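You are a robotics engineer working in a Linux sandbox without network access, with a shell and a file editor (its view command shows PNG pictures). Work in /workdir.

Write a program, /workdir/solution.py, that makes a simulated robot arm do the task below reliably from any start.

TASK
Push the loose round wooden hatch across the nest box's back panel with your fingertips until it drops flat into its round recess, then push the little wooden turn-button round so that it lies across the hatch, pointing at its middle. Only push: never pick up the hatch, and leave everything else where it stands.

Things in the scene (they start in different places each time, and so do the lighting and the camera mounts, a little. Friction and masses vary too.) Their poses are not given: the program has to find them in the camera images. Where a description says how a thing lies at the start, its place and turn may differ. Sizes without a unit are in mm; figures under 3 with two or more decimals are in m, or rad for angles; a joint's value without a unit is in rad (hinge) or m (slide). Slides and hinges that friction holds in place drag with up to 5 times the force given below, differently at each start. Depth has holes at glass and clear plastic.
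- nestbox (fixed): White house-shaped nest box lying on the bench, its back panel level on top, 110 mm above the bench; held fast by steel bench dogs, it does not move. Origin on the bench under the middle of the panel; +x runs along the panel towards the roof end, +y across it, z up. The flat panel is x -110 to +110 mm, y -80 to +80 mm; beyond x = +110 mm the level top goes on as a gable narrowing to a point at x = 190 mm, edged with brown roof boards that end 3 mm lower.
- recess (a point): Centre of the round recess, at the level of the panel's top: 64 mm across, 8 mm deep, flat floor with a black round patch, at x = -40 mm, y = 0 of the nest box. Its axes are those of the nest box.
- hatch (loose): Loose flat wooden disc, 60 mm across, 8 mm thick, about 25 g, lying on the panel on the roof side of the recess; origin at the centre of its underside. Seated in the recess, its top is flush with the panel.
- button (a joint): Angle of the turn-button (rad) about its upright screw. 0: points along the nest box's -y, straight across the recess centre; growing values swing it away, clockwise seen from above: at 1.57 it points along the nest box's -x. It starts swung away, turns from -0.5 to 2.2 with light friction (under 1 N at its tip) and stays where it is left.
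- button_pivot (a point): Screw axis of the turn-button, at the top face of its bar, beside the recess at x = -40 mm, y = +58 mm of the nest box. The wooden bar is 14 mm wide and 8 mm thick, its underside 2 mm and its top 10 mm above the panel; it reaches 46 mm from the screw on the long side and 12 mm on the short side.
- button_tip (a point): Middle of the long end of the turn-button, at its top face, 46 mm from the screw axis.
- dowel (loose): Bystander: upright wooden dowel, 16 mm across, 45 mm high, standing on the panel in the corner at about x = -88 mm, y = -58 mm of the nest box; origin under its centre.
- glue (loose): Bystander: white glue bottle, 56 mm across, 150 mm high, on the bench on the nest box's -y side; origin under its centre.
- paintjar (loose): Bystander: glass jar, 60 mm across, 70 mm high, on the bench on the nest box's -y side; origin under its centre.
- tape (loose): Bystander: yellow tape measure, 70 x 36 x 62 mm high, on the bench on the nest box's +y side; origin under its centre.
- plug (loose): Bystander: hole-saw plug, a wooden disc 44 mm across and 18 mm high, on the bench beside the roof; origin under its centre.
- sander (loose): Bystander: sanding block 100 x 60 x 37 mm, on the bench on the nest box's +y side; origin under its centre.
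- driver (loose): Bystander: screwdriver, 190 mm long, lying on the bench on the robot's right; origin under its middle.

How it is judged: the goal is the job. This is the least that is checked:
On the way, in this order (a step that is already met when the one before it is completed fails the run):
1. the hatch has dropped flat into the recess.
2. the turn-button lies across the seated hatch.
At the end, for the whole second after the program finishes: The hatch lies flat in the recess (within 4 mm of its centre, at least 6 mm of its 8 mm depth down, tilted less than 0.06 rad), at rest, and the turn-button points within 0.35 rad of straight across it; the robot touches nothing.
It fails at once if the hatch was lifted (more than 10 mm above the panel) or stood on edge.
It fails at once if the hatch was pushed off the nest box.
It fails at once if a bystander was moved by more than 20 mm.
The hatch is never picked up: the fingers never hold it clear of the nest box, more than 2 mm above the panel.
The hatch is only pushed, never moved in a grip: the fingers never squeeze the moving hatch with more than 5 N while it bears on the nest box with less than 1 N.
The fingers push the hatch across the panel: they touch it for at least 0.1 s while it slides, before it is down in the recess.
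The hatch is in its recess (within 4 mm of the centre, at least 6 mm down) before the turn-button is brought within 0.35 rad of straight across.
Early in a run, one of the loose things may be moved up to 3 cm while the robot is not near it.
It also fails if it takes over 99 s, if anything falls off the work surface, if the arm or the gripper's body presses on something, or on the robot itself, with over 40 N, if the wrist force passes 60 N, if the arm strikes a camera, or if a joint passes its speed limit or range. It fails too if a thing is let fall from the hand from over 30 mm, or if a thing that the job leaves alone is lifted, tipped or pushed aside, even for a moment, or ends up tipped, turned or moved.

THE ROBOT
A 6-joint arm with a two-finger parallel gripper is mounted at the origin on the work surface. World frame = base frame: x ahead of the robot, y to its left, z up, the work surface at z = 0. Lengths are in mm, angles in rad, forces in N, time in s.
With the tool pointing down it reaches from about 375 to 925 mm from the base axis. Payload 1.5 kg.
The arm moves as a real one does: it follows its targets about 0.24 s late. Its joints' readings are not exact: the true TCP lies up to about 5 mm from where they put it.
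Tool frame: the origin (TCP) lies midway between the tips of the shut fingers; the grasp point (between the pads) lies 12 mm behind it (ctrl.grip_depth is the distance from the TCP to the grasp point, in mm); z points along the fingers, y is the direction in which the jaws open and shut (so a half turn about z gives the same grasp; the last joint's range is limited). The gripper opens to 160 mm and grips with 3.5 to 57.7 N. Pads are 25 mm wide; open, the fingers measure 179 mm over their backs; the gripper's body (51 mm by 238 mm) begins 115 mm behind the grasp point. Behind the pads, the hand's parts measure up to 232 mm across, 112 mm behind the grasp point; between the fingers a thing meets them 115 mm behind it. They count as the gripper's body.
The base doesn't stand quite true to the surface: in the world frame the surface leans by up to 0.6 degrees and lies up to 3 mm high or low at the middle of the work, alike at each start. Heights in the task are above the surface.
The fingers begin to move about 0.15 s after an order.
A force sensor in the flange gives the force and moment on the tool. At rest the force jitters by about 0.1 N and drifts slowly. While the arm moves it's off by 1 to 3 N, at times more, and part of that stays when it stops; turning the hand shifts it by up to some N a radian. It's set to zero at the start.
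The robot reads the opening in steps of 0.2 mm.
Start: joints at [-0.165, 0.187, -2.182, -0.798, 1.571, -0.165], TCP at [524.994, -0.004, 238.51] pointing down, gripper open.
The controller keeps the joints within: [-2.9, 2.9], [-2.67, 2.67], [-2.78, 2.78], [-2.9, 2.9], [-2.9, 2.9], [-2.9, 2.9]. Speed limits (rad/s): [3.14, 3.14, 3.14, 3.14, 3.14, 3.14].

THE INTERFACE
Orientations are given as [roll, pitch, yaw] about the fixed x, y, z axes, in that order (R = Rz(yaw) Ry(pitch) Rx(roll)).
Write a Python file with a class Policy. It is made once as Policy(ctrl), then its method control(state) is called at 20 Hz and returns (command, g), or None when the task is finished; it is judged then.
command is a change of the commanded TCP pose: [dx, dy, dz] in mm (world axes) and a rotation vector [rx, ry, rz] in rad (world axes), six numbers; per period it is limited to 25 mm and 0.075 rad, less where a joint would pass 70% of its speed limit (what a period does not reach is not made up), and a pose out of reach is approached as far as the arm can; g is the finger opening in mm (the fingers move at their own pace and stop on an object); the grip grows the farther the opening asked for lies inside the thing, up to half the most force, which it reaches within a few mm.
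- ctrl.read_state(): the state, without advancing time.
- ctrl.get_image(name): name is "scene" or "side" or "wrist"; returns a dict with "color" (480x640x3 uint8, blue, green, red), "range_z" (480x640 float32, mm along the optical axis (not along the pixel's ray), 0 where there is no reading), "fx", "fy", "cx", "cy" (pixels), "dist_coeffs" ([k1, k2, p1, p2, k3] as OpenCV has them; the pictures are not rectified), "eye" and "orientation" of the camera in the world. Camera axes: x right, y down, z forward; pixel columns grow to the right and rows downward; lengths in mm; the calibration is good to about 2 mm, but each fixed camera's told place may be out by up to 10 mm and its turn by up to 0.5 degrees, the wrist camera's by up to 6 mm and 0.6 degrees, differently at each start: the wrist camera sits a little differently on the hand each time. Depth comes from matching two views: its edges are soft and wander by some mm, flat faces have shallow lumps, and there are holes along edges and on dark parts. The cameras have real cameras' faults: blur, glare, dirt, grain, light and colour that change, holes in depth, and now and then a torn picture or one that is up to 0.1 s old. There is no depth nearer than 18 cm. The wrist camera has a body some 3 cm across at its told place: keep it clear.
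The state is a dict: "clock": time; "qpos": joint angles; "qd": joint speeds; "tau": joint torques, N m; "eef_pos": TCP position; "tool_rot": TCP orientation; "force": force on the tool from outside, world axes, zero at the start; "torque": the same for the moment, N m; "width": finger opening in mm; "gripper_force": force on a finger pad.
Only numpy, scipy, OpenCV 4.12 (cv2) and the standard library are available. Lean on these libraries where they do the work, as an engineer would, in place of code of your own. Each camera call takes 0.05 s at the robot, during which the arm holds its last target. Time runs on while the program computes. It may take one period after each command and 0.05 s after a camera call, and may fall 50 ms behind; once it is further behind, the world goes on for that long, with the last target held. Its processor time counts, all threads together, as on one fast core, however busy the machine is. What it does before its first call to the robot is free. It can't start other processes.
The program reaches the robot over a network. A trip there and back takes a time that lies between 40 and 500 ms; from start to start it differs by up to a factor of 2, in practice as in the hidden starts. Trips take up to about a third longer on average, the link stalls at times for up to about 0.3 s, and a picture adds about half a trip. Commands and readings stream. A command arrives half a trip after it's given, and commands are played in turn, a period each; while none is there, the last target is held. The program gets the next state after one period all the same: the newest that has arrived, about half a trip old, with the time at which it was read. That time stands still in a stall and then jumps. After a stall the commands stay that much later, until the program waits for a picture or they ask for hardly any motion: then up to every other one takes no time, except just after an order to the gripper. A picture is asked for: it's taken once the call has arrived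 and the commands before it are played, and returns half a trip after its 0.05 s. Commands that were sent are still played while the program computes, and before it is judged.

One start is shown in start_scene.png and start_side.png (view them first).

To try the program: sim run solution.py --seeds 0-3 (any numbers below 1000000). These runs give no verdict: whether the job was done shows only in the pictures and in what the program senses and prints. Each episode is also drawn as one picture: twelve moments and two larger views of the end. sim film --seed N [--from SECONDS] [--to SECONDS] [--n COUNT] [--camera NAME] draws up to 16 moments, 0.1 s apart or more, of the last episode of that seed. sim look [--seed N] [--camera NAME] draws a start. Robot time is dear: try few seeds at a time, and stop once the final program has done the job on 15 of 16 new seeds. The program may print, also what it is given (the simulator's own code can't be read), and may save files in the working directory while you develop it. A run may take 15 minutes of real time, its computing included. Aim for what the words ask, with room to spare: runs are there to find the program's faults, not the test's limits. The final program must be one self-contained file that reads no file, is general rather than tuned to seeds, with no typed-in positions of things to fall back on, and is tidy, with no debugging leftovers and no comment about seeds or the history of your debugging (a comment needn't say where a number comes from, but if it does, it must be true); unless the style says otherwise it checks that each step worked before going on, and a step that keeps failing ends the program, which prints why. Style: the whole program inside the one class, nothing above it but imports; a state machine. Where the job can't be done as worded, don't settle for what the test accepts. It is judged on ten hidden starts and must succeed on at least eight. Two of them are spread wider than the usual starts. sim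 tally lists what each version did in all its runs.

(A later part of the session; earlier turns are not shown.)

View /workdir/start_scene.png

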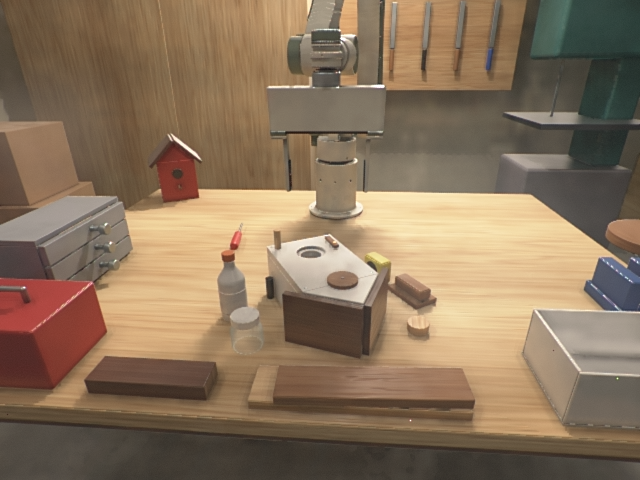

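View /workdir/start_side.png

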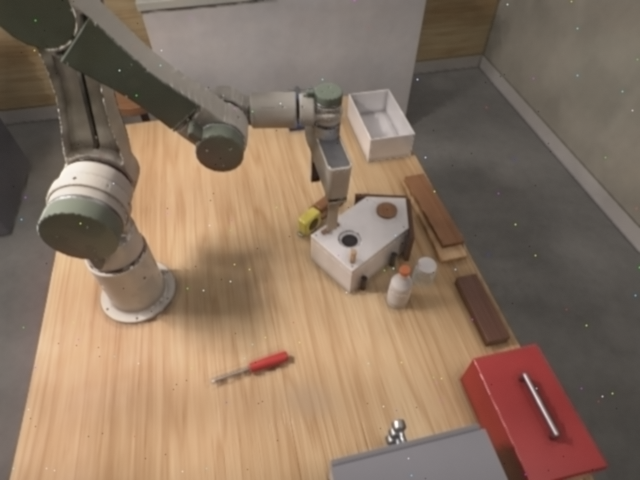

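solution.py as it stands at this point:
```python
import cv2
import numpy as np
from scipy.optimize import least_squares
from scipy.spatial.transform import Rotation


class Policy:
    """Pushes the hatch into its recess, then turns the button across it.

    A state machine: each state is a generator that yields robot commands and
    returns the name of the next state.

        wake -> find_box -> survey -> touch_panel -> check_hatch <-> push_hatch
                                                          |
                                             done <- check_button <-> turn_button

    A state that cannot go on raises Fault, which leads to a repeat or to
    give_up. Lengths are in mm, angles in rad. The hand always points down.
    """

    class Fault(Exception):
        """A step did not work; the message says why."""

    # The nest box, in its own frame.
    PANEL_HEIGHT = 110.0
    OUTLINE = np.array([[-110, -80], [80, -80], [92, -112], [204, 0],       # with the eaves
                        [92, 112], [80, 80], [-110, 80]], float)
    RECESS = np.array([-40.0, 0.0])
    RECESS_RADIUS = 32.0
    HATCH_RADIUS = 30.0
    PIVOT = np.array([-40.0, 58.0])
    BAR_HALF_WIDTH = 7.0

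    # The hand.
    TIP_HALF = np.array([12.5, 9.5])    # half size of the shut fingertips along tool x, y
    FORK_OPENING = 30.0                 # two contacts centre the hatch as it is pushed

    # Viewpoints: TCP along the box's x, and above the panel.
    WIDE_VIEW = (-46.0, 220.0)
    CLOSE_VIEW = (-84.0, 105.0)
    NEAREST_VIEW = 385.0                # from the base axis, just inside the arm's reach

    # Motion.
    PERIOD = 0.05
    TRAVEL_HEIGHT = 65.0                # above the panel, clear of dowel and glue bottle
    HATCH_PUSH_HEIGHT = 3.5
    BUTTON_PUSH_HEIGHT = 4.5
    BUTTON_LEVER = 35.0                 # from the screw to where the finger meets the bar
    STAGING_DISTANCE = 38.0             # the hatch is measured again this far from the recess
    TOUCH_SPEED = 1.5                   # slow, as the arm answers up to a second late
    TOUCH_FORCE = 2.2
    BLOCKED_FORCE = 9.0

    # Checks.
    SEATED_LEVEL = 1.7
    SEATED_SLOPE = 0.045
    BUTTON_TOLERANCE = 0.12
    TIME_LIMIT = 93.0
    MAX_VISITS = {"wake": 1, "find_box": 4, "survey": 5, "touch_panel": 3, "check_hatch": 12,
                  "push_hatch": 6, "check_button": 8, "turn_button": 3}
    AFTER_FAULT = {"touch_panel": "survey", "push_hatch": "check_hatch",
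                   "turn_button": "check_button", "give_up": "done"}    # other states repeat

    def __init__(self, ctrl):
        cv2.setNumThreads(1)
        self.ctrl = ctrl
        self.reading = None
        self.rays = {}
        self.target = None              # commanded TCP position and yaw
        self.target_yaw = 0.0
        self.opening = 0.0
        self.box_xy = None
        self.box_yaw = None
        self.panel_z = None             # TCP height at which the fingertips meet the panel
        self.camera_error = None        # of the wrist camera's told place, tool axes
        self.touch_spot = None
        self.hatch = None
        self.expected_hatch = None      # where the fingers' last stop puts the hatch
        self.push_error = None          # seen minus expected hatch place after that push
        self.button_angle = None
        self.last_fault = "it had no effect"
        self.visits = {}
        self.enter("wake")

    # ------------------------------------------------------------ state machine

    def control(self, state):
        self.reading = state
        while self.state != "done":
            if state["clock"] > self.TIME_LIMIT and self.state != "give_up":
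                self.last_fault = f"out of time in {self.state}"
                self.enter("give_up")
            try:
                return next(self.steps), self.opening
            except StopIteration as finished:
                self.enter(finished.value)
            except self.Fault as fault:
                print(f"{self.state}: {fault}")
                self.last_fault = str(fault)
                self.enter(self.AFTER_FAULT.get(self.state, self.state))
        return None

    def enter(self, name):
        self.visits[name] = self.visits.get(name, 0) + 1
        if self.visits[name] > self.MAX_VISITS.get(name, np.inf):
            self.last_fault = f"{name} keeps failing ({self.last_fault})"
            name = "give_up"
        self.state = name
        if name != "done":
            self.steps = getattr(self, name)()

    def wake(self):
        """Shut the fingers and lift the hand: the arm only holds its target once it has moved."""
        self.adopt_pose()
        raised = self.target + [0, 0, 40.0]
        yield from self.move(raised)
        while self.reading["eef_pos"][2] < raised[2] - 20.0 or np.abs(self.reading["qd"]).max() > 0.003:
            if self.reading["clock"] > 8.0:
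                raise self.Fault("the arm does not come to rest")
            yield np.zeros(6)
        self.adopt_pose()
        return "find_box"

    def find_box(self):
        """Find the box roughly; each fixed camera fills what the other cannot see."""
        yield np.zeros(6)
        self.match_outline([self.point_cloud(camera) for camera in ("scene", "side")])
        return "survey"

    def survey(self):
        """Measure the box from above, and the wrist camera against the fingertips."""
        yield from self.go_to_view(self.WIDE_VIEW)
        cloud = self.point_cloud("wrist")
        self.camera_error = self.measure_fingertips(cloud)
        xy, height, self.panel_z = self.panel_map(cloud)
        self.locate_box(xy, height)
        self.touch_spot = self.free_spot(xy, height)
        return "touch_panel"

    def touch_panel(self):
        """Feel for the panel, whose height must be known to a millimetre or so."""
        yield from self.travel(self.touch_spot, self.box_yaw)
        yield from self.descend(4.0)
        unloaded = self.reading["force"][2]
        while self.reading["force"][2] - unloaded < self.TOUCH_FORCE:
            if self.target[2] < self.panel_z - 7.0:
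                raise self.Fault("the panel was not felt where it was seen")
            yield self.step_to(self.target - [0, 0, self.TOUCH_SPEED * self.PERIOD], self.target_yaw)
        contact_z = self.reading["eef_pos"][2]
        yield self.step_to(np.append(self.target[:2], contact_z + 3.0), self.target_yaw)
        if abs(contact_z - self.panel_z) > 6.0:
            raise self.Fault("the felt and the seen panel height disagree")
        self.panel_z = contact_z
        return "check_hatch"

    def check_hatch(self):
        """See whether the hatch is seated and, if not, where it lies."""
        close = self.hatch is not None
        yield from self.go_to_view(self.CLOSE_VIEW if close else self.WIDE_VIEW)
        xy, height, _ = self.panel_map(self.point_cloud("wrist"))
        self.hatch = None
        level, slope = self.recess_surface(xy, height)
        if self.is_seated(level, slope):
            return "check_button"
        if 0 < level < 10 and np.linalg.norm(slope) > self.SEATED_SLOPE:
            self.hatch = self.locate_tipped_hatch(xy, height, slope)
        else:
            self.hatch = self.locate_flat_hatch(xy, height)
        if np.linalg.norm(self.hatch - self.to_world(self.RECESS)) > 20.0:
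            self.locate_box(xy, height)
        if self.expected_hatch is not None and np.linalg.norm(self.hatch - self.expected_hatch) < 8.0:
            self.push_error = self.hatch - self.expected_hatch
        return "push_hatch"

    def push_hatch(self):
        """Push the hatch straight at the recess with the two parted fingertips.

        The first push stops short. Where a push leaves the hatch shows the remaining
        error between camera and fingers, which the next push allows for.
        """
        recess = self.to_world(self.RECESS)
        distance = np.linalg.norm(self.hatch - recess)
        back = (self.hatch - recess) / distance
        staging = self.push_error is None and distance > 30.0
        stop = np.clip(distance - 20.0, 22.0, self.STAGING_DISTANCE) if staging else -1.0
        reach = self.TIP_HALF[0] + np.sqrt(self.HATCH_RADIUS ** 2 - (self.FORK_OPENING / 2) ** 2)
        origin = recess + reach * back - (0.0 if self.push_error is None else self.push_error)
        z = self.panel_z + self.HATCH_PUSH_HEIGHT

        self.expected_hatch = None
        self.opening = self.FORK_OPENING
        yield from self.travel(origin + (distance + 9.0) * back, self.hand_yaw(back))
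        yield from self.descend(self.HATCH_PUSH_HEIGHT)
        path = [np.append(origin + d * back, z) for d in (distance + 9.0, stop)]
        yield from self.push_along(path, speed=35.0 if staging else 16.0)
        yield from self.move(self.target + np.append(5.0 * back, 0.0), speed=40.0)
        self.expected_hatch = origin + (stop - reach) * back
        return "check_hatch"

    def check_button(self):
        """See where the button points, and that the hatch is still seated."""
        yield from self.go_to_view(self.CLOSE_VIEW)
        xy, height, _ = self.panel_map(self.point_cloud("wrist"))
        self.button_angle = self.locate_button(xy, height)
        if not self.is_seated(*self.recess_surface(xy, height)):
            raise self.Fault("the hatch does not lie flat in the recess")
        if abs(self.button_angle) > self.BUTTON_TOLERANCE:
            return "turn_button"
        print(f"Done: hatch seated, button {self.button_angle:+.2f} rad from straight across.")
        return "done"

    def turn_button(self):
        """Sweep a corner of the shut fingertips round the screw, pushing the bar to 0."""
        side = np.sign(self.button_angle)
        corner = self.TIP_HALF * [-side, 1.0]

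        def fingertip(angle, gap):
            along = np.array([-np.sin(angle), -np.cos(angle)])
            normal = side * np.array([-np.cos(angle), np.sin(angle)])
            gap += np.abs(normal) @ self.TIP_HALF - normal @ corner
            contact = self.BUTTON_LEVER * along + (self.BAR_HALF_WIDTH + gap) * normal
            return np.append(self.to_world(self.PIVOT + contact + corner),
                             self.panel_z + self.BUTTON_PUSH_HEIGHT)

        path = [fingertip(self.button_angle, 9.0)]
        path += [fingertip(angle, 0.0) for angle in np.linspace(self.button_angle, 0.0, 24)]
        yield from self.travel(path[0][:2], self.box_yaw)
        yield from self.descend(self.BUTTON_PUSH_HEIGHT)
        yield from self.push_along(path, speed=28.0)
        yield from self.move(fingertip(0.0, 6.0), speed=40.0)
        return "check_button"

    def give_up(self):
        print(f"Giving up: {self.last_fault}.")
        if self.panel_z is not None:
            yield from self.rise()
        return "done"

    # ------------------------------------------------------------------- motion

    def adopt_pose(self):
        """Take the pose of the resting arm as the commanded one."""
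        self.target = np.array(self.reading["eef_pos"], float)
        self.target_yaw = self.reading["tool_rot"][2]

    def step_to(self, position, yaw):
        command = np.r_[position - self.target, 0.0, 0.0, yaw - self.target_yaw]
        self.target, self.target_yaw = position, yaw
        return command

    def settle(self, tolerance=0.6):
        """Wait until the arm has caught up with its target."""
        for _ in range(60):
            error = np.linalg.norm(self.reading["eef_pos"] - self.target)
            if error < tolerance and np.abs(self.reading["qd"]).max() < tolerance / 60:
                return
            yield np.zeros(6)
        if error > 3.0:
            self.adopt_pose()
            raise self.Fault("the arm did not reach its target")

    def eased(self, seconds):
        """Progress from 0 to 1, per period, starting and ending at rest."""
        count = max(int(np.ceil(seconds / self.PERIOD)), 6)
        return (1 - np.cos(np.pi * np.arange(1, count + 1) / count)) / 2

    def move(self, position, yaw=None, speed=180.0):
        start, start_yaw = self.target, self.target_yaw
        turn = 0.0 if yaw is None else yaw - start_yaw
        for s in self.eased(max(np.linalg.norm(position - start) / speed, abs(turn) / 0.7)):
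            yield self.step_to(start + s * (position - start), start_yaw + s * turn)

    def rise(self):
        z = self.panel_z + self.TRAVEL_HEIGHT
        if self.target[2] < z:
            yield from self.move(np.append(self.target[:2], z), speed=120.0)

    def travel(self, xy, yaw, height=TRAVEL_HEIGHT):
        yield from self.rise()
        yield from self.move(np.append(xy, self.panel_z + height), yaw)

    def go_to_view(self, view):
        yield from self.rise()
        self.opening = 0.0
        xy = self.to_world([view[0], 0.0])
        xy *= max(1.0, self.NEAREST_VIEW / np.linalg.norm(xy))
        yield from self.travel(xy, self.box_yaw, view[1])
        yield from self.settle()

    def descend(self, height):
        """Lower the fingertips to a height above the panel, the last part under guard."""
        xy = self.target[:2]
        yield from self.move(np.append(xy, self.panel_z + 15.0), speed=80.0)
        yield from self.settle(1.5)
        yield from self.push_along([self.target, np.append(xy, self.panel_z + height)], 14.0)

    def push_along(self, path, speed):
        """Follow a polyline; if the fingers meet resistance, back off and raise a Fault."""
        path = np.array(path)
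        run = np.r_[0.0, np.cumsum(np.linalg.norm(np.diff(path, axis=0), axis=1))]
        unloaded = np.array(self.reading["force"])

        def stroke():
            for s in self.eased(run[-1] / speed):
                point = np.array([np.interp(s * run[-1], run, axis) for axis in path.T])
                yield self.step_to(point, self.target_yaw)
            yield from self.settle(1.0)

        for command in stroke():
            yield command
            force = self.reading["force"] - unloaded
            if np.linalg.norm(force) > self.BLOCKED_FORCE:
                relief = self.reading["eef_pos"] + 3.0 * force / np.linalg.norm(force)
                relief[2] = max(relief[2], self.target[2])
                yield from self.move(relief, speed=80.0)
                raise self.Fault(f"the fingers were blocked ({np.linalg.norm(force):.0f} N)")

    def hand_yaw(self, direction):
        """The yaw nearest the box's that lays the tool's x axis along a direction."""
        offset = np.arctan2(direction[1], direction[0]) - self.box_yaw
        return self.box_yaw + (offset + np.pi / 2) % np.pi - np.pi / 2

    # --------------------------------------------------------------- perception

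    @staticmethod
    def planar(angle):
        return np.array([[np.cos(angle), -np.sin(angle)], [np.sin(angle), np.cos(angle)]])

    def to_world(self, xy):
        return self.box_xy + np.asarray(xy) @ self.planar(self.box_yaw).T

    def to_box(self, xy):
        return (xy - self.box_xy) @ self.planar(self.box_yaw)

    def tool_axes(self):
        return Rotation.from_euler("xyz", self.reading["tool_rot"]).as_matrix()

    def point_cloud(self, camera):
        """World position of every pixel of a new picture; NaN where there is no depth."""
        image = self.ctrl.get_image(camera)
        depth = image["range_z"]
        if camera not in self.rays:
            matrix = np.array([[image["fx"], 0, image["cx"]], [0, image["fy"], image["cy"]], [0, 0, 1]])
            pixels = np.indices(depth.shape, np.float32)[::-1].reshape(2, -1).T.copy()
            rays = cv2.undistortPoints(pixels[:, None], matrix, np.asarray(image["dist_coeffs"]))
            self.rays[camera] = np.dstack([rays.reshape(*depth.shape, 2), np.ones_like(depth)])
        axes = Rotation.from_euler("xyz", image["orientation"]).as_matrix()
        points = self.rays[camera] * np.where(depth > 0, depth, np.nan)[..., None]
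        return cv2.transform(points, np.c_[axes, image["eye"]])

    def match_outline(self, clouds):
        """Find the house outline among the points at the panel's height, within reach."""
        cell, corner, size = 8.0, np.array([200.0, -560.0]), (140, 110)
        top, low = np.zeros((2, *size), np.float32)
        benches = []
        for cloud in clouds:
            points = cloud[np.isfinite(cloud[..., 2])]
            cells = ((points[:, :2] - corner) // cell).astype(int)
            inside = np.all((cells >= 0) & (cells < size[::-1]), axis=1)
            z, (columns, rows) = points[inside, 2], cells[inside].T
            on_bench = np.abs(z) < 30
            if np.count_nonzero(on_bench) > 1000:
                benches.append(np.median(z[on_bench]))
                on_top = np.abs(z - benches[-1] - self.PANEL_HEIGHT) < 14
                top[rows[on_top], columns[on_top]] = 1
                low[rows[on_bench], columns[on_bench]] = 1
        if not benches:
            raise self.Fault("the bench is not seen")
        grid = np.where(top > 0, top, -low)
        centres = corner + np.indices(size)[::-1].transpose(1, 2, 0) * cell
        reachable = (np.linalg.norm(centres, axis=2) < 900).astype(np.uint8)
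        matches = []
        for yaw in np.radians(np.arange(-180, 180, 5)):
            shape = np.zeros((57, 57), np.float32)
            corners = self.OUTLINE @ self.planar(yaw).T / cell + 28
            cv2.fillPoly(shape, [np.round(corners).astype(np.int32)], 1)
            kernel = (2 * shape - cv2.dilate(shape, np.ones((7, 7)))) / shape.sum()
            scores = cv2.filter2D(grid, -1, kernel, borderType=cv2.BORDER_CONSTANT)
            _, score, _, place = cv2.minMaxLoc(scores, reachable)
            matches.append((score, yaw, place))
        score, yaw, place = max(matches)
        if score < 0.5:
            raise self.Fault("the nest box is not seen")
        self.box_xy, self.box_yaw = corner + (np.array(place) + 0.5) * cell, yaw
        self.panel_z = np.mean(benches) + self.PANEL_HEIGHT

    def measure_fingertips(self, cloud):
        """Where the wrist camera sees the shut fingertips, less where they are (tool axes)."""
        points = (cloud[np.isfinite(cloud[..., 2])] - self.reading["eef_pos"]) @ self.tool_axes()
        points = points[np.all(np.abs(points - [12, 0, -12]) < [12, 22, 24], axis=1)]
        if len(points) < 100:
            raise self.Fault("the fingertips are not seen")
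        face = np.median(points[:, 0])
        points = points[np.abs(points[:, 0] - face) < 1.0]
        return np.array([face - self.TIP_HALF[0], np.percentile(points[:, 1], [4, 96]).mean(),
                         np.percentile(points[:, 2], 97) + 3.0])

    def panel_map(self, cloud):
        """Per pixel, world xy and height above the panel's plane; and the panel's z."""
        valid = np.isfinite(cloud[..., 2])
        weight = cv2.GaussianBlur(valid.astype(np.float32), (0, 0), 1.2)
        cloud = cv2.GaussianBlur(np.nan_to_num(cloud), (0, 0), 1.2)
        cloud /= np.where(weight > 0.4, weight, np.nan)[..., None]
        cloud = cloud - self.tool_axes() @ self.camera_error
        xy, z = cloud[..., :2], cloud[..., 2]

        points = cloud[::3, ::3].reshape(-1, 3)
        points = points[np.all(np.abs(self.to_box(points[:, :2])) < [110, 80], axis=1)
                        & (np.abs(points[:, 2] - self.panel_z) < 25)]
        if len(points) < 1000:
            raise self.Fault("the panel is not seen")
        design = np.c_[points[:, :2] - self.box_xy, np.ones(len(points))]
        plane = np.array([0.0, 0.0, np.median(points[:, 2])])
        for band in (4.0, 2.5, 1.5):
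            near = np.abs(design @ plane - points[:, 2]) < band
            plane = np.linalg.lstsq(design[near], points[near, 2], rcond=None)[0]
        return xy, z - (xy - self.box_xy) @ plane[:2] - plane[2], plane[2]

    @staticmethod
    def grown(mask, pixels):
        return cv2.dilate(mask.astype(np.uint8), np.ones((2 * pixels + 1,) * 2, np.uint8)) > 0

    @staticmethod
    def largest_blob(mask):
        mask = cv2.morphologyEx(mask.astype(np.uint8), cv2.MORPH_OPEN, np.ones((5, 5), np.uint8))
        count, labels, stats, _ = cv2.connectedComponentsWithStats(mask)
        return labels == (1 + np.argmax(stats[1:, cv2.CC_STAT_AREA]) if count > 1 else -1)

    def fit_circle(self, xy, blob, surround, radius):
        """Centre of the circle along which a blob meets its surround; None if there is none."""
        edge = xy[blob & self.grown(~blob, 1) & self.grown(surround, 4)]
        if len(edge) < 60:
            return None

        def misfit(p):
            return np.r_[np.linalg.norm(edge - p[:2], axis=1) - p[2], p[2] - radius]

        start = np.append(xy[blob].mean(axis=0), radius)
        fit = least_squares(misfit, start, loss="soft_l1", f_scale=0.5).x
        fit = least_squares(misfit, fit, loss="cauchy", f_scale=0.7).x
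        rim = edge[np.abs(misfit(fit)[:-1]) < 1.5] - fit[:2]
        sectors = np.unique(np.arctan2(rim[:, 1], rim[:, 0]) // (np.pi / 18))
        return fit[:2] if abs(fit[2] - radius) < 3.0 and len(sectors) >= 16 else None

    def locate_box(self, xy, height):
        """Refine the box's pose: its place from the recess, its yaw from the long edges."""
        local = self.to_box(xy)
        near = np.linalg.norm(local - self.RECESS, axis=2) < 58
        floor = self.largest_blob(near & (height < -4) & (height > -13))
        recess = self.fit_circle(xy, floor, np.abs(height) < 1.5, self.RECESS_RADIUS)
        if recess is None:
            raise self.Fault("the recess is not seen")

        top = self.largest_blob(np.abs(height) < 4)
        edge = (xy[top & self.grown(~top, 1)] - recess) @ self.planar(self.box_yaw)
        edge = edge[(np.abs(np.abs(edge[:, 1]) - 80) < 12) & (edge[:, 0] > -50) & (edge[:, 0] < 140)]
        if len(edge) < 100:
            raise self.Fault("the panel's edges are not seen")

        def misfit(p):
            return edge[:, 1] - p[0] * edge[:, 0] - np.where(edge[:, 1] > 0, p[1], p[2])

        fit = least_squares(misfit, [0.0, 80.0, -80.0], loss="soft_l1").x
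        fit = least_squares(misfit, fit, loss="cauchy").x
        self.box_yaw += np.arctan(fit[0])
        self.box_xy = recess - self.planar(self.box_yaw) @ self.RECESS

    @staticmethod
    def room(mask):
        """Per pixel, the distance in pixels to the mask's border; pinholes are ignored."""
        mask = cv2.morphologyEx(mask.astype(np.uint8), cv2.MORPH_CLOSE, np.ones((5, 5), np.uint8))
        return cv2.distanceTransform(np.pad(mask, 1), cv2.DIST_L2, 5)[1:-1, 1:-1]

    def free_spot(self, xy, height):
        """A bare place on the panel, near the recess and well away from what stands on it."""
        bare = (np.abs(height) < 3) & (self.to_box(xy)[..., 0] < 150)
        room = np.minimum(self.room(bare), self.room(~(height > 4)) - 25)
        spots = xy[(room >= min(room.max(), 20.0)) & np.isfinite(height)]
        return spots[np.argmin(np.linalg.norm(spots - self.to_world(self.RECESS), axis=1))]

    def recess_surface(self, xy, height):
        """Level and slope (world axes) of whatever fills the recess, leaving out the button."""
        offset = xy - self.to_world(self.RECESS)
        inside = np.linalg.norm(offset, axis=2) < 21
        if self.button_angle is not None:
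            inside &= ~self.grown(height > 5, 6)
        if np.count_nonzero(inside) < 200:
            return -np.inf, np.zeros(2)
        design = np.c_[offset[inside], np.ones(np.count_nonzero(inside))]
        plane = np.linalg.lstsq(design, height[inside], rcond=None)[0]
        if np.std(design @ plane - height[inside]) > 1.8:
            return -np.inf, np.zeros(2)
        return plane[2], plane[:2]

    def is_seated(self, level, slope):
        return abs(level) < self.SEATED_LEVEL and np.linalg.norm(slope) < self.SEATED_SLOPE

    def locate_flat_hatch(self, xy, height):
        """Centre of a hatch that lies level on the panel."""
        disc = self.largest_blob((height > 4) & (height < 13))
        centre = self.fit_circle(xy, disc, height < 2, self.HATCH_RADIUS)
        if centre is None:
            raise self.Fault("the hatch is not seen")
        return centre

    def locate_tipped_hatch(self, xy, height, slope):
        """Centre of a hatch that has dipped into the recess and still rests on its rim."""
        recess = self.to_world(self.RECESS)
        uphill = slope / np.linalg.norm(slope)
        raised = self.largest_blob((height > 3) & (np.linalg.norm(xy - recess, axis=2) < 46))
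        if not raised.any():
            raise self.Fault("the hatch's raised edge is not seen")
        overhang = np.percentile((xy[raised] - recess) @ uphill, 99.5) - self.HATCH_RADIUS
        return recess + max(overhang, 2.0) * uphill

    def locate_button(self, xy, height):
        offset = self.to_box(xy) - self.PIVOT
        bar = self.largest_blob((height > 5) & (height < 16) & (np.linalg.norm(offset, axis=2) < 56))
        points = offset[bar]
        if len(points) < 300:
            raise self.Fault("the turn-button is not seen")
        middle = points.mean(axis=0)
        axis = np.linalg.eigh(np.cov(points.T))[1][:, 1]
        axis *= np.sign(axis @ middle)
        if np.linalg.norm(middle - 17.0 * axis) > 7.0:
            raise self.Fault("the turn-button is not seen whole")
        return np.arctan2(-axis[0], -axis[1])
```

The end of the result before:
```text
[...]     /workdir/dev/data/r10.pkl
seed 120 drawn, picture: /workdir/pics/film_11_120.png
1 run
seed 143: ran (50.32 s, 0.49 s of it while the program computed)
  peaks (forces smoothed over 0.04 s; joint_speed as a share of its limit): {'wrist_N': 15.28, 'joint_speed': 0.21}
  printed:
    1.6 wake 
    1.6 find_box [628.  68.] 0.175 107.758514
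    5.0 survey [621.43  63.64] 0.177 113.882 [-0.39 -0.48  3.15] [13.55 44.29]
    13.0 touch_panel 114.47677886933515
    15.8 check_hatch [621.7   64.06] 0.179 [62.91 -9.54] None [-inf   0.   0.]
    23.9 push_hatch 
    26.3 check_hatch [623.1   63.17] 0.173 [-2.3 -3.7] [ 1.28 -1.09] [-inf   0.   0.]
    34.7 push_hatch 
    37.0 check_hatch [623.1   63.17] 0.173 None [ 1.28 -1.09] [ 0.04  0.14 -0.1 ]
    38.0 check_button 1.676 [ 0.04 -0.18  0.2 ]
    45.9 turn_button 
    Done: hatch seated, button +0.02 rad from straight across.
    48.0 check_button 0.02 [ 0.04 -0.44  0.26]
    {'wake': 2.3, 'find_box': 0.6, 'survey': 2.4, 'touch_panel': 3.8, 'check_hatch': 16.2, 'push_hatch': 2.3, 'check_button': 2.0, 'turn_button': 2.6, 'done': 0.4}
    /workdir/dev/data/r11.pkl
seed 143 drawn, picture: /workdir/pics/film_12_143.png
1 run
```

```bash
cd /workdir; python3 - <<'E'
import pickle,cv2,numpy as np,glob
rows=[]
for f in ('r10','r11'):
    D=pickle.load(open(f'dev/data/{f}.pkl','rb'))['im']; a=[];b=[]
    for i in (0,2,4,-1):
        im=D[i][1]; d=im['color'].copy(); d[im['range_z']==0]=(255,0,255); s=np.s_[(100 if i==0 else 0):(430 if i==0 else 330),120:520]; a.append(im['color'][s]); b.append(d[s])
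    rows+=[np.hstack(a),np.hstack(b)]
cv2.imwrite('/tmp/v.png',np.vstack(rows))
E
```

View /tmp/v.png

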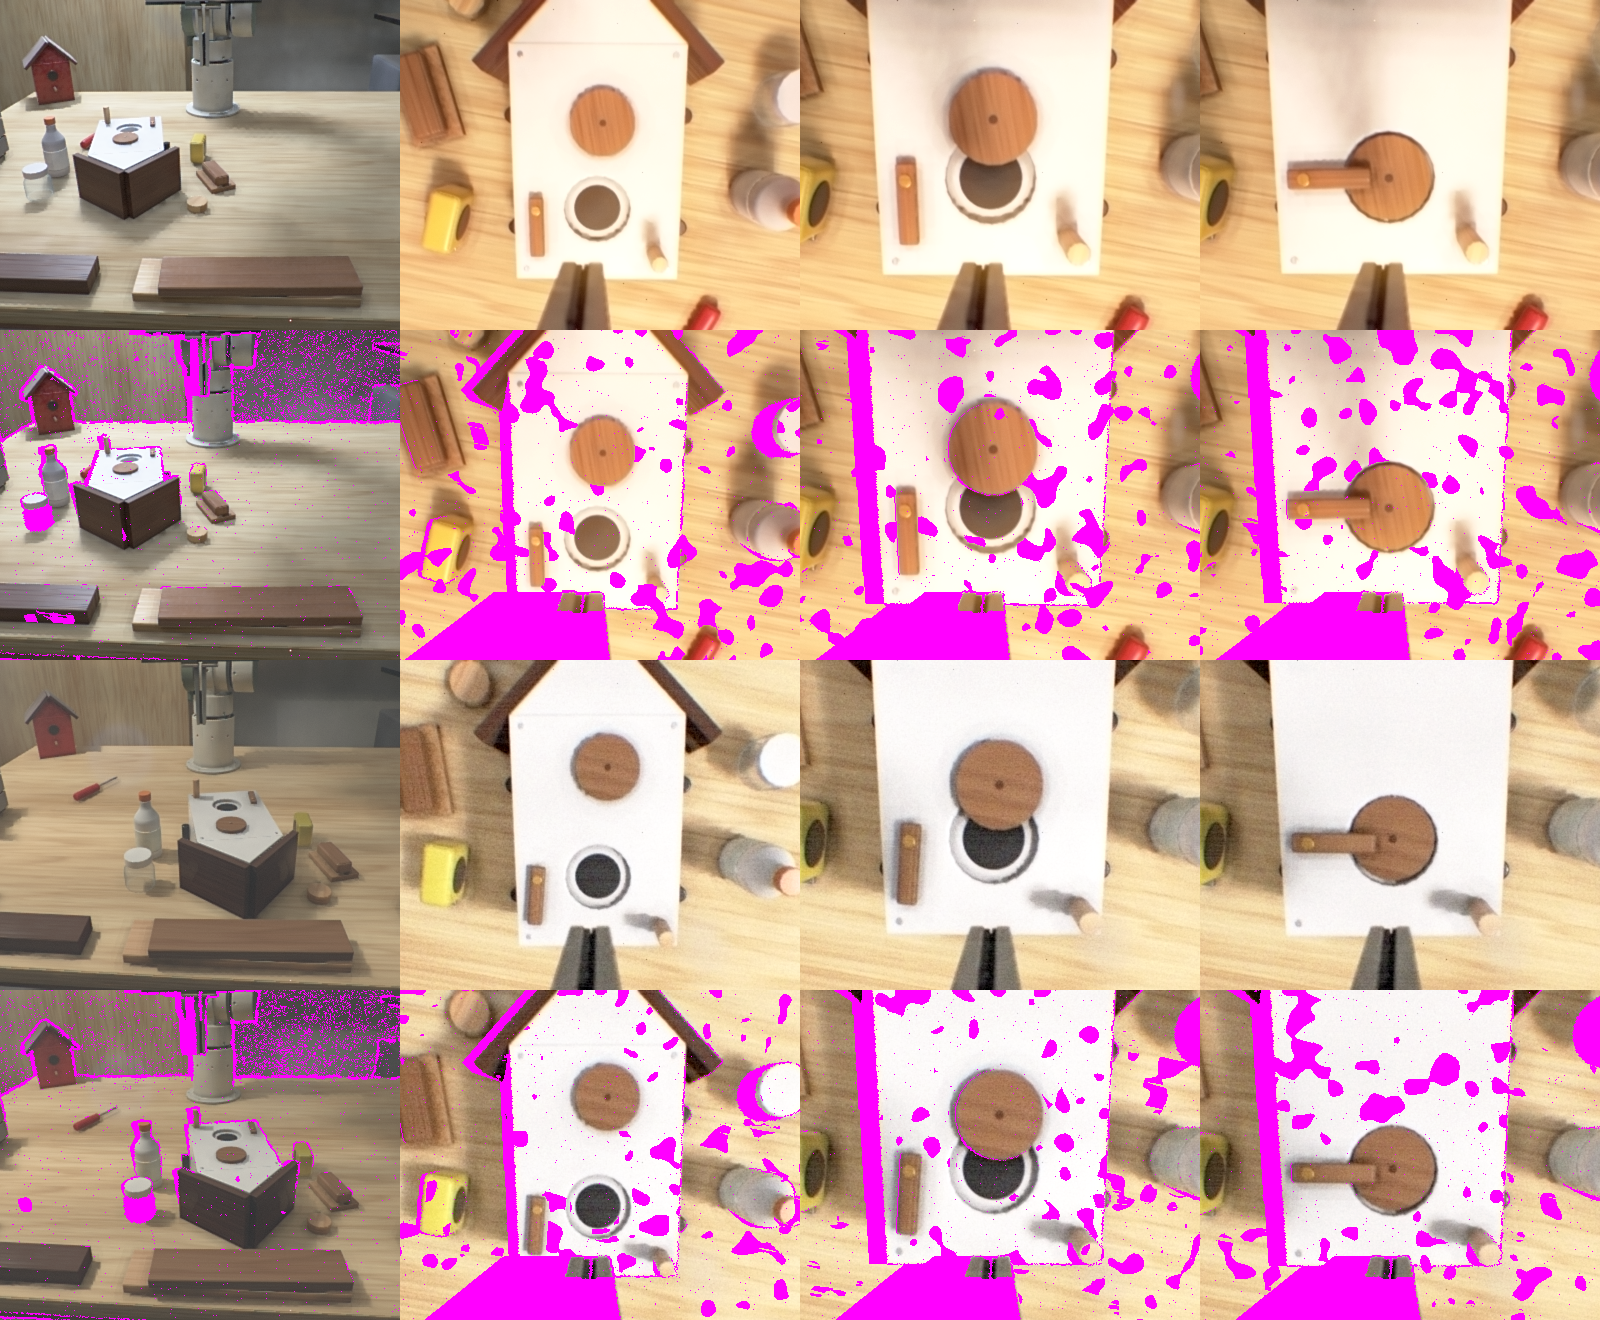

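```bash
cd /workdir; python3 - <<'E'
s=open('solution.py').read()
s=s.replace('self.point_cloud("wrist")','self.wrist_cloud()')
s=s.replace('''    def match_outline(''','''    def wrist_cloud(self):
        """Glare makes different depth holes in each picture: a second one fills most of them."""
        cloud = self.point_cloud("wrist")
        rows, columns = cloud.shape[:2]
        if np.isnan(cloud[:rows // 2, 2 * columns // 5:3 * columns // 5]).mean() > 0.04:
            cloud = np.where(np.isnan(cloud), self.point_cloud("wrist"), cloud)
        return cloud

    def match_outline(''')
s=s.replace("    TIME_LIMIT = 93.0\n","    TIME_LIMIT = 94.0\n")
open('solution.py','w').write(s)
E
sim run solution.py --seeds 134; sim run solution.py --seeds 2000-2003
```

```text
seed 134: ran (48.79 s, 0.42 s of it while the program computed)
  peaks (forces smoothed over 0.04 s; joint_speed as a share of its limit): {'wrist_N': 16.27, 'joint_speed': 0.34}
  printed:
    Done: hatch seated, button -0.03 rad from straight across.
seed 134 drawn, picture: /workdir/pics/film_13_134.png
1 run
seed 2000: ran (54.66 s, 0.83 s of it while the program computed)
  peaks (forces smoothed over 0.04 s; joint_speed as a share of its limit): {'wrist_N': 22.25, 'joint_speed': 0.26}
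  printed:
    Done: hatch seated, button -0.04 rad from straight across.
seed 2001: ran (49.88 s, 0.53 s of it while the program computed)
  peaks (forces smoothed over 0.04 s; joint_speed as a share of its limit): {'wrist_N': 14.34, 'joint_speed': 0.39}
  printed:
    Done: hatch seated, button +0.02 rad from straight across.
seed 2002: ran (48.67 s, 0.66 s of it while the program computed)
  peaks (forces smoothed over 0.04 s; joint_speed as a share of its limit): {'wrist_N': 15.49, 'joint_speed': 0.37}
  printed:
    Done: hatch seated, button -0.02 rad from straight across.
seed 2003: ran (59.11 s, 0.63 s of it while the program computed)
  peaks (forces smoothed over 0.04 s; joint_speed as a share of its limit): {'wrist_N': 21.74, 'joint_speed': 0.28}
  printed:
    Done: hatch seated, button -0.00 rad from straight across.
seed 2000 drawn, picture: /workdir/pics/film_17_2000.png
seed 2001 drawn, picture: /workdir/pics/film_17_2001.png
seed 2002 drawn, picture: /workdir/pics/film_17_2002.png
seed 2003 drawn, picture: /workdir/pics/film_17_2003.png
4 run
```

```bash
cd /workdir; sim run solution.py --seeds 2004-2009 | grep -v drawn; sim run solution.py --seeds 2010-2015 | grep -v drawn; python3 - <<'E'
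import cv2,glob,numpy as np
e=[];p=[]
for s in range(2000,2016):
    im=cv2.imread(glob.glob(f'pics/film_*_{s}.png')[0]); w=im[675:1000,60:540]; e.append(cv2.convertScaleAbs(w,alpha=130/w.mean()))
    x=np.hstack([im[60:200,30:270],im[510:650,930:1170]]); p.append(cv2.convertScaleAbs(x,alpha=130/x.mean()))
cv2.imwrite('/tmp/v.png',np.vstack([np.hstack(e[i:i+4]) for i in range(0,16,4)]))
cv2.imwrite('/tmp/w.png',cv2.resize(np.vstack([np.hstack(p[i:i+2]) for i in range(0,16,2)]),None,fx=1.7,fy=1.7,interpolation=cv2.INTER_CUBIC))
E
```

View /tmp/v.png

View /tmp/w.png

```text
seed 2004: ran (55.38 s, 0.76 s of it while the program computed)
  peaks (forces smoothed over 0.04 s; joint_speed as a share of its limit): {'wrist_N': 17.82, 'joint_speed': 0.25}
  printed:
    Done: hatch seated, button +0.00 rad from straight across.
seed 2005: ran (56.56 s, 0.62 s of it while the program computed)
  peaks (forces smoothed over 0.04 s; joint_speed as a share of its limit): {'wrist_N': 13.14, 'joint_speed': 0.25}
  printed:
    Done: hatch seated, button -0.04 rad from straight across.
seed 2006: ran (50.13 s, 0.66 s of it while the program computed)
  peaks (forces smoothed over 0.04 s; joint_speed as a share of its limit): {'wrist_N': 14.06, 'joint_speed': 0.26}
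  printed:
    Done: hatch seated, button +0.01 rad from straight across.
seed 2007: ran (50.57 s, 0.6 s of it while the program computed)
  peaks (forces smoothed over 0.04 s; joint_speed as a share of its limit): {'wrist_N': 13.78, 'joint_speed': 0.21}
  printed:
    Done: hatch seated, button +0.02 rad from straight across.
seed 2008: ran (50.38 s, 0.35 s of it while the program computed)
  peaks (forces smoothed over 0.04 s; joint_speed as a share of its limit): {'wrist_N': 21.62, 'joint_speed': 0.38}
  printed:
    Done: hatch seated, button -0.05 rad from straight across.
seed 2009: ran (50.3 s, 0.5 s of it while the program computed)
  peaks (forces smoothed over 0.04 s; joint_speed as a share of its limit): {'wrist_N': 16.63, 'joint_speed': 0.26}
  printed:
    Done: hatch seated, button +0.03 rad from straight across.
6 run
seed 2010: ran (52.63 s, 1.08 s of it while the program computed)
  peaks (forces smoothed over 0.04 s; joint_speed as a share of its limit): {'wrist_N': 23.96, 'joint_speed': 0.32}
  printed:
    Done: hatch seated, button -0.08 rad from straight across.
seed 2011: ran (47.92 s, 0.51 s of it while the program computed)
  peaks (forces smoothed over 0.04 s; joint_speed as a share of its limit): {'wrist_N': 12.99, 'joint_speed': 0.23}
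  printed:
    Done: hatch seated, button +0.02 rad from straight across.
seed 2012: ran (48.73 s, 0.69 s of it while the program computed)
  peaks (forces smoothed over 0.04 s; joint_speed as a share of its limit): {'wrist_N': 17.82, 'joint_speed': 0.3}
  printed:
    Done: hatch seated, button -0.03 rad from straight across.
seed 2013: ran (54.6 s, 0.59 s of it while the program computed)
  peaks (forces smoothed over 0.04 s; joint_speed as a share of its limit): {'wrist_N': 16.91, 'joint_speed': 0.35}
  printed:
    Done: hatch seated, button +0.01 rad from straight across.
seed 2014: ran (52.93 s, 0.23 s of it while the program computed)
  peaks (forces smoothed over 0.04 s; joint_speed as a share of its limit): {'wrist_N': 13.45, 'joint_speed': 0.2}
  printed:
    Done: hatch seated, button -0.01 rad from straight across.
seed 2015: ran (50.78 s, 0.18 s of it while the program computed)
  peaks (forces smoothed over 0.04 s; joint_speed as a share of its limit): {'wrist_N': 17.33, 'joint_speed': 0.27}
  printed:
    Done: hatch seated, button -0.01 rad from straight across.
6 run
```

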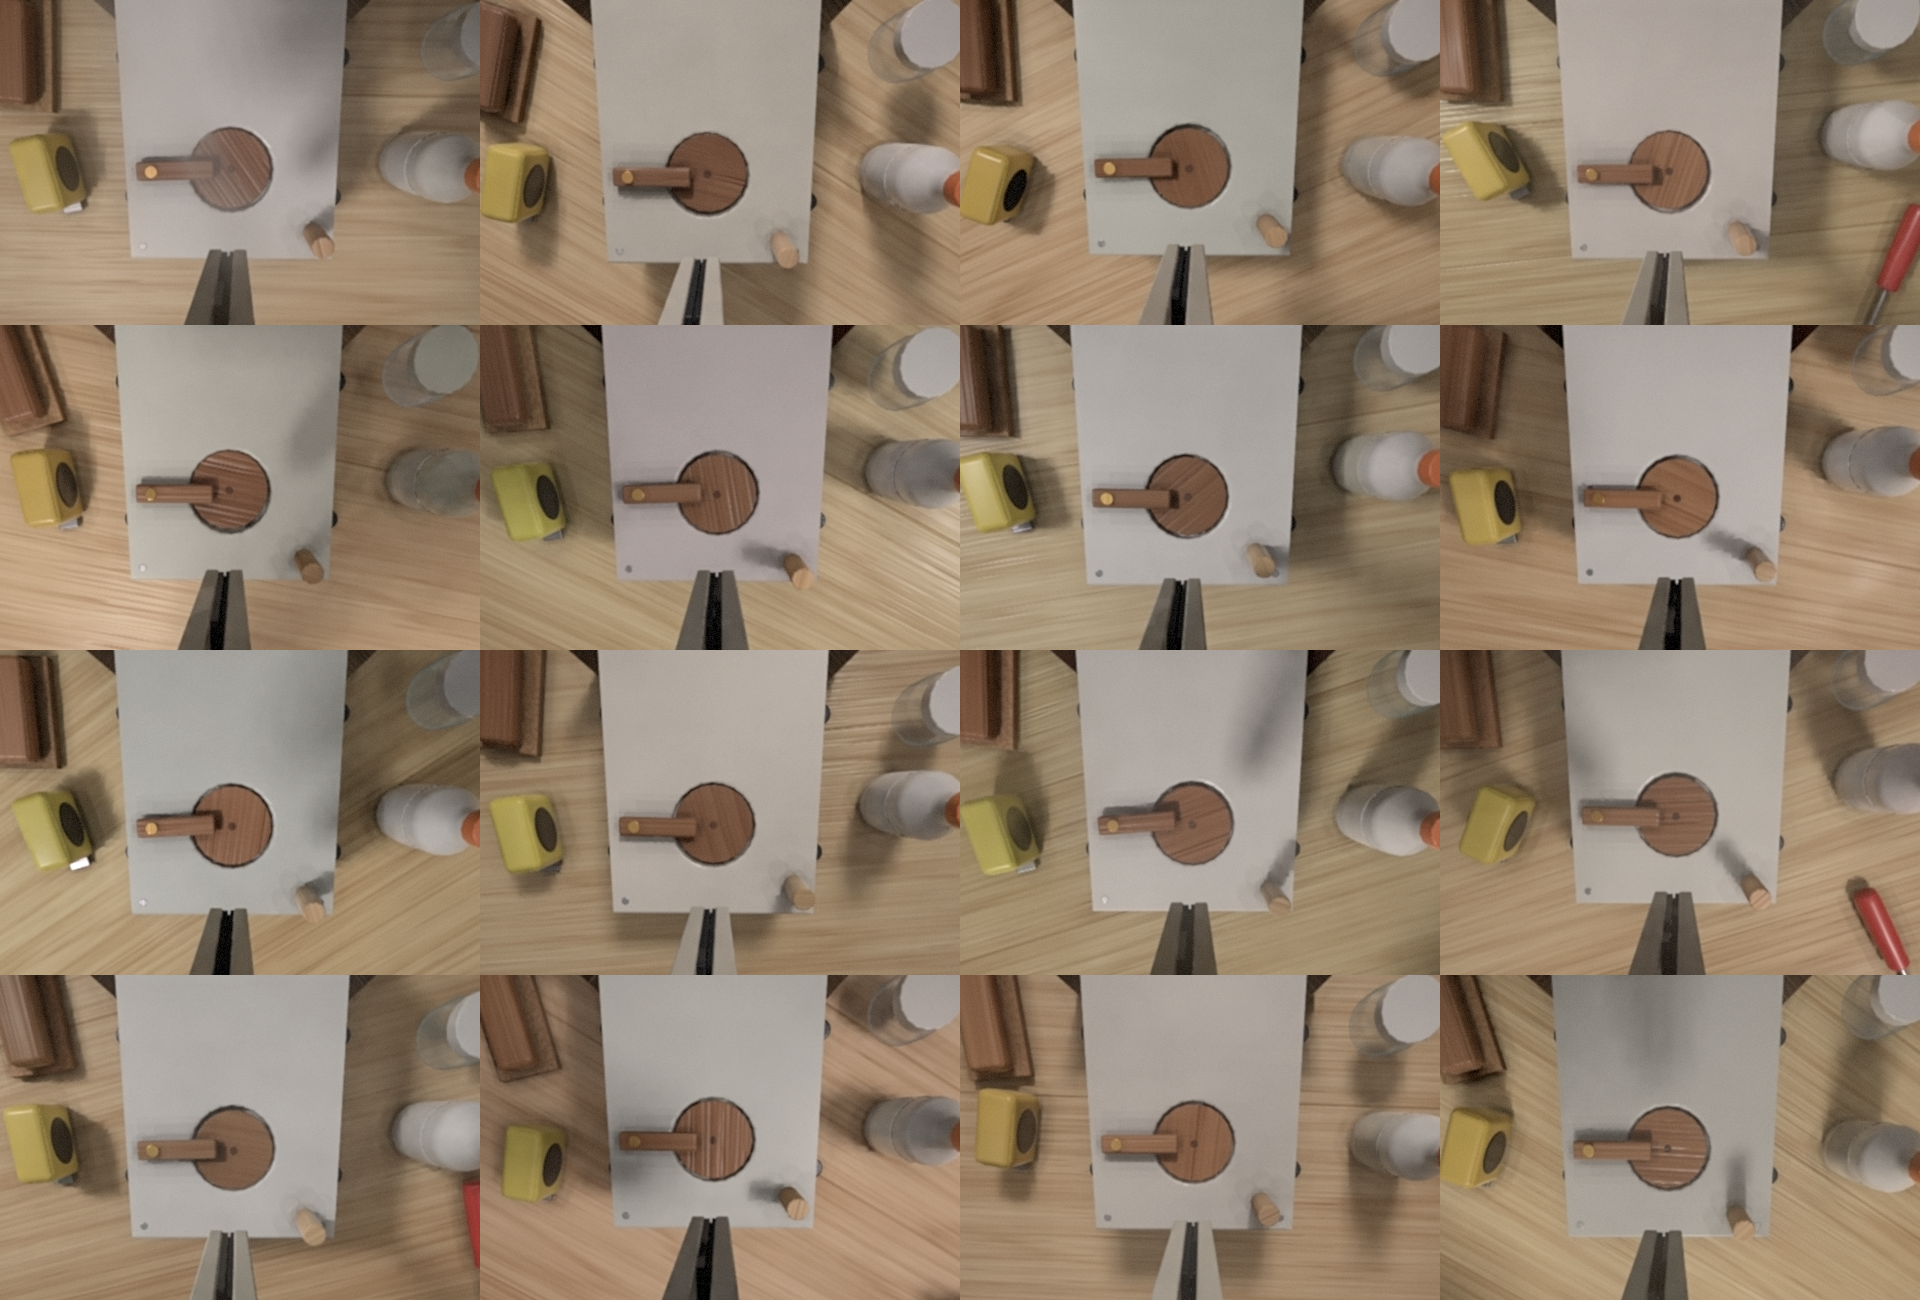

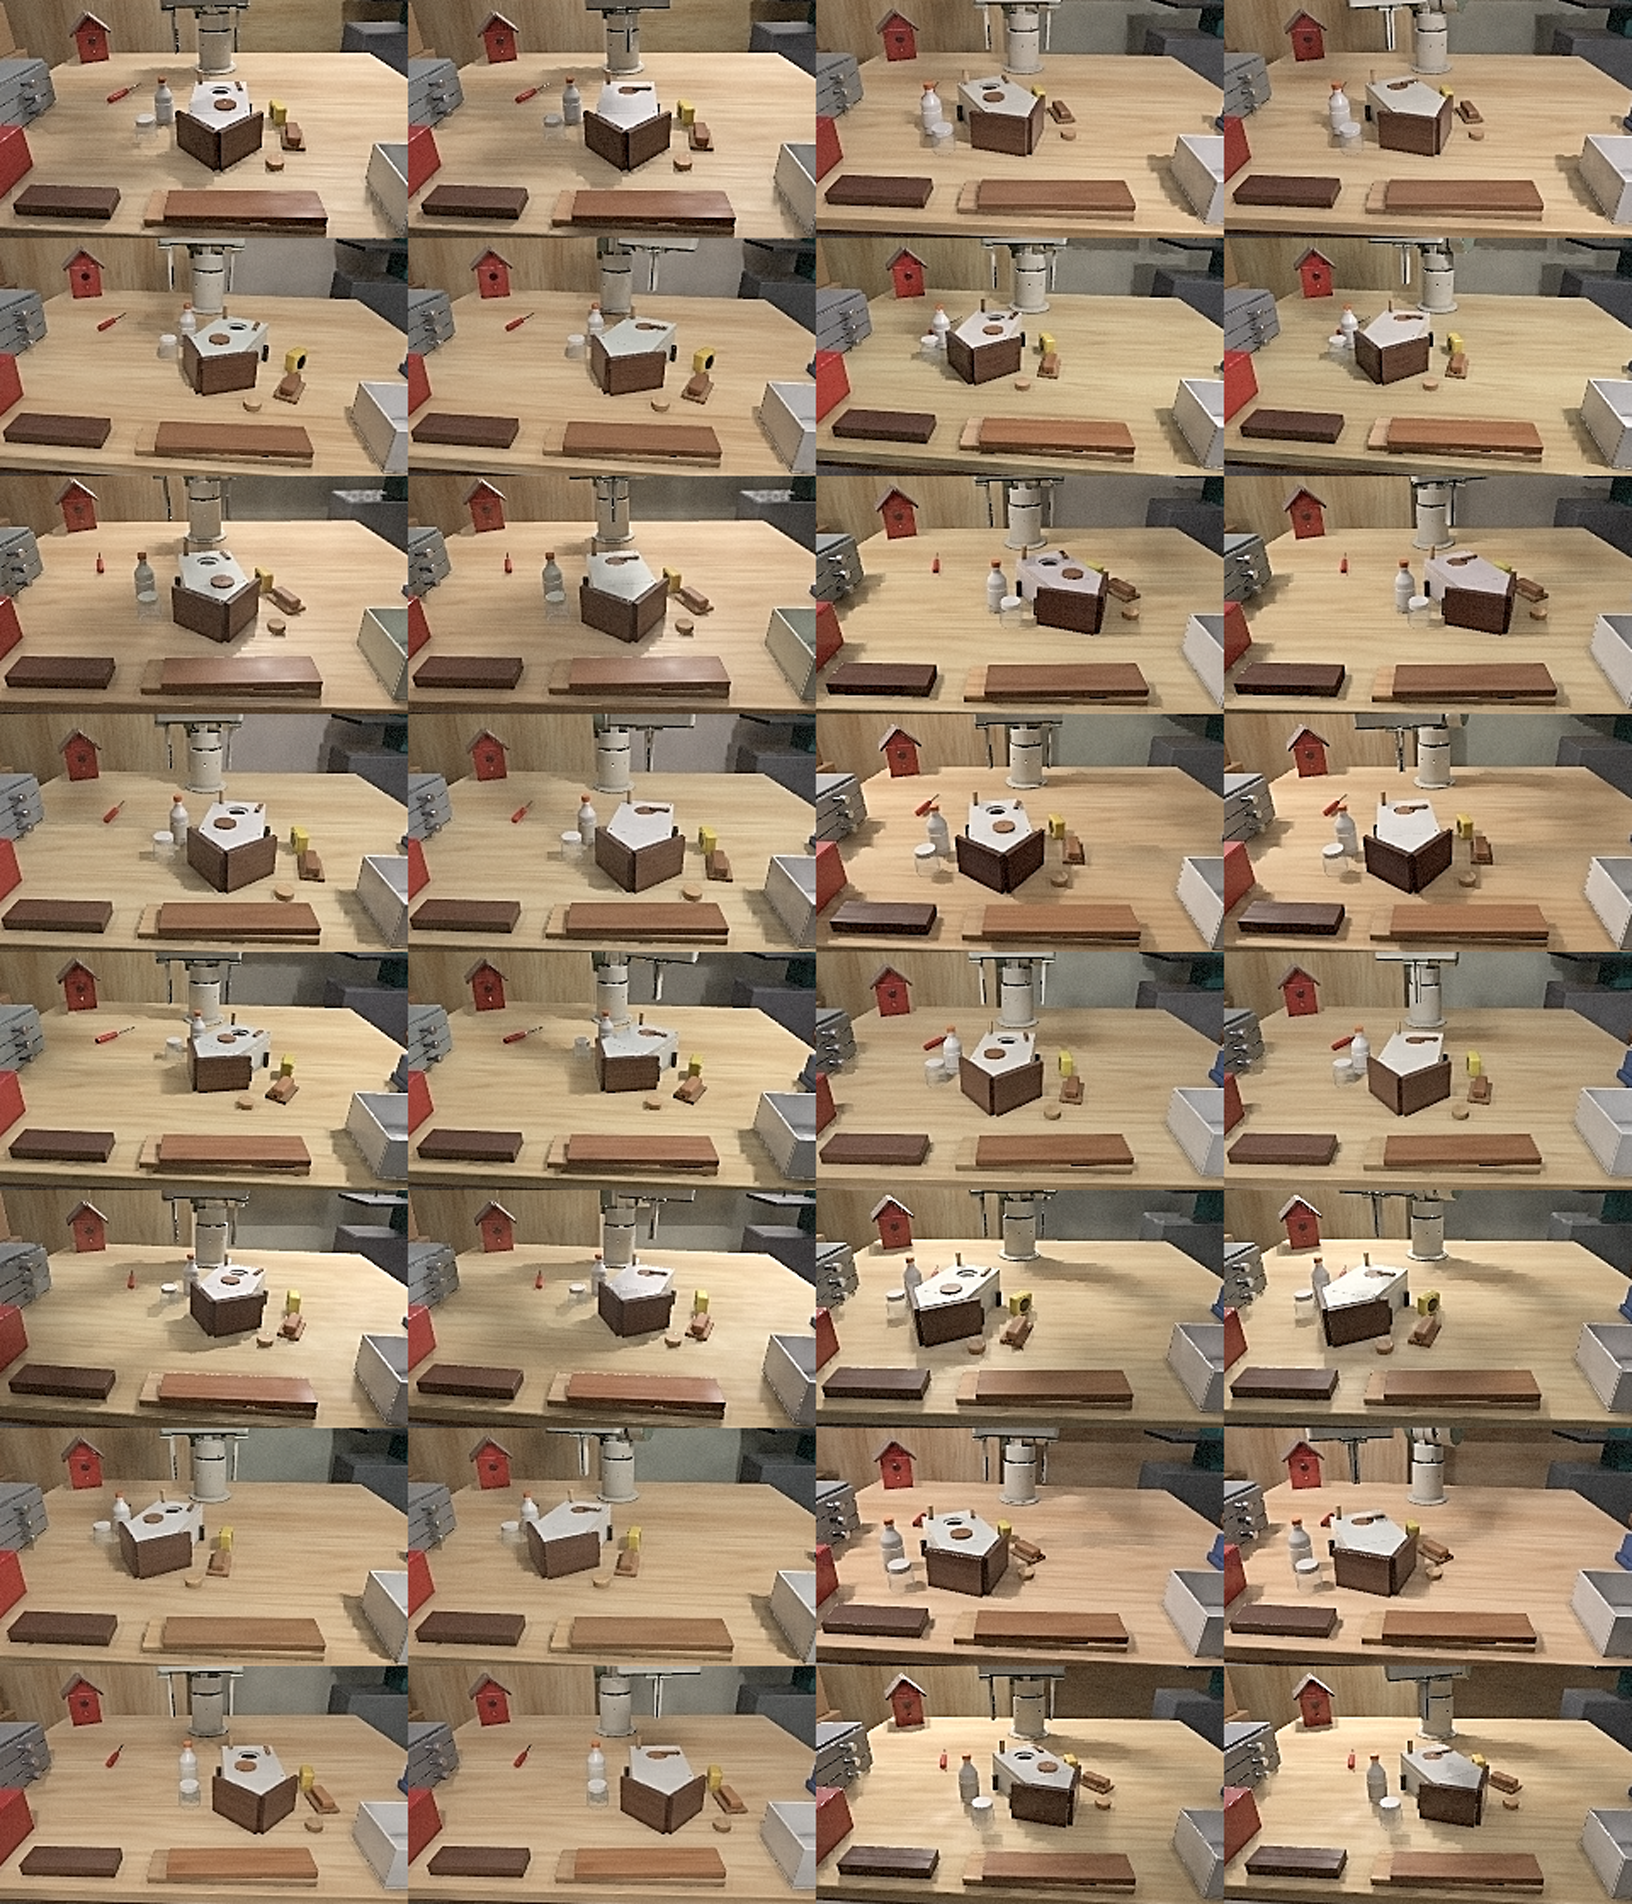

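```bash
cd /workdir; sim tally; grep -nE "open\(|pickle|seed|debug" solution.py; grep -n "^[a-z]" solution.py; wc -l solution.py
```

```text
version 1, dev/probe.py: 1 runs, on seeds 1; peak wrist force 2 N, highest fall 0 mm, largest shift of a thing to be left alone 0 mm
version 2, dev/dbg.py: 1 runs, on seeds 0; peak wrist force 33 N, highest fall 1 mm, largest shift of a thing to be left alone 0 mm
version 3, dev/dbg.py: 4 runs, on seeds 1-4; peak wrist force 18 N, highest fall 1 mm, largest shift of a thing to be left alone 0 mm
version 4, dev/inj_short.py: 1 runs, on seeds 5; peak wrist force 12 N, highest fall 1 mm, largest shift of a thing to be left alone 0 mm
version 5, dev/inj_side.py: 1 runs, on seeds 6; peak wrist force 19 N, highest fall 1 mm, largest shift of a thing to be left alone 0 mm
version 6, dev/inj_short.py: 2 runs, on seeds 7-8; peak wrist force 21 N, highest fall 1 mm, largest shift of a thing to be left alone 0 mm
version 7, dev/dbg.py: 2 runs, on seeds 120,143; peak wrist force 19 N, highest fall 1 mm, largest shift of a thing to be left alone 0 mm
version 8, solution.py as it stands: 17 runs, on seeds 134,2000-2015; peak wrist force 24 N, highest fall 1 mm, largest shift of a thing to be left alone 0 mm
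1:import cv2
2:import numpy as np
3:from scipy.optimize import least_squares
4:from scipy.spatial.transform import Rotation
7:class Policy:
535 solution.py
```

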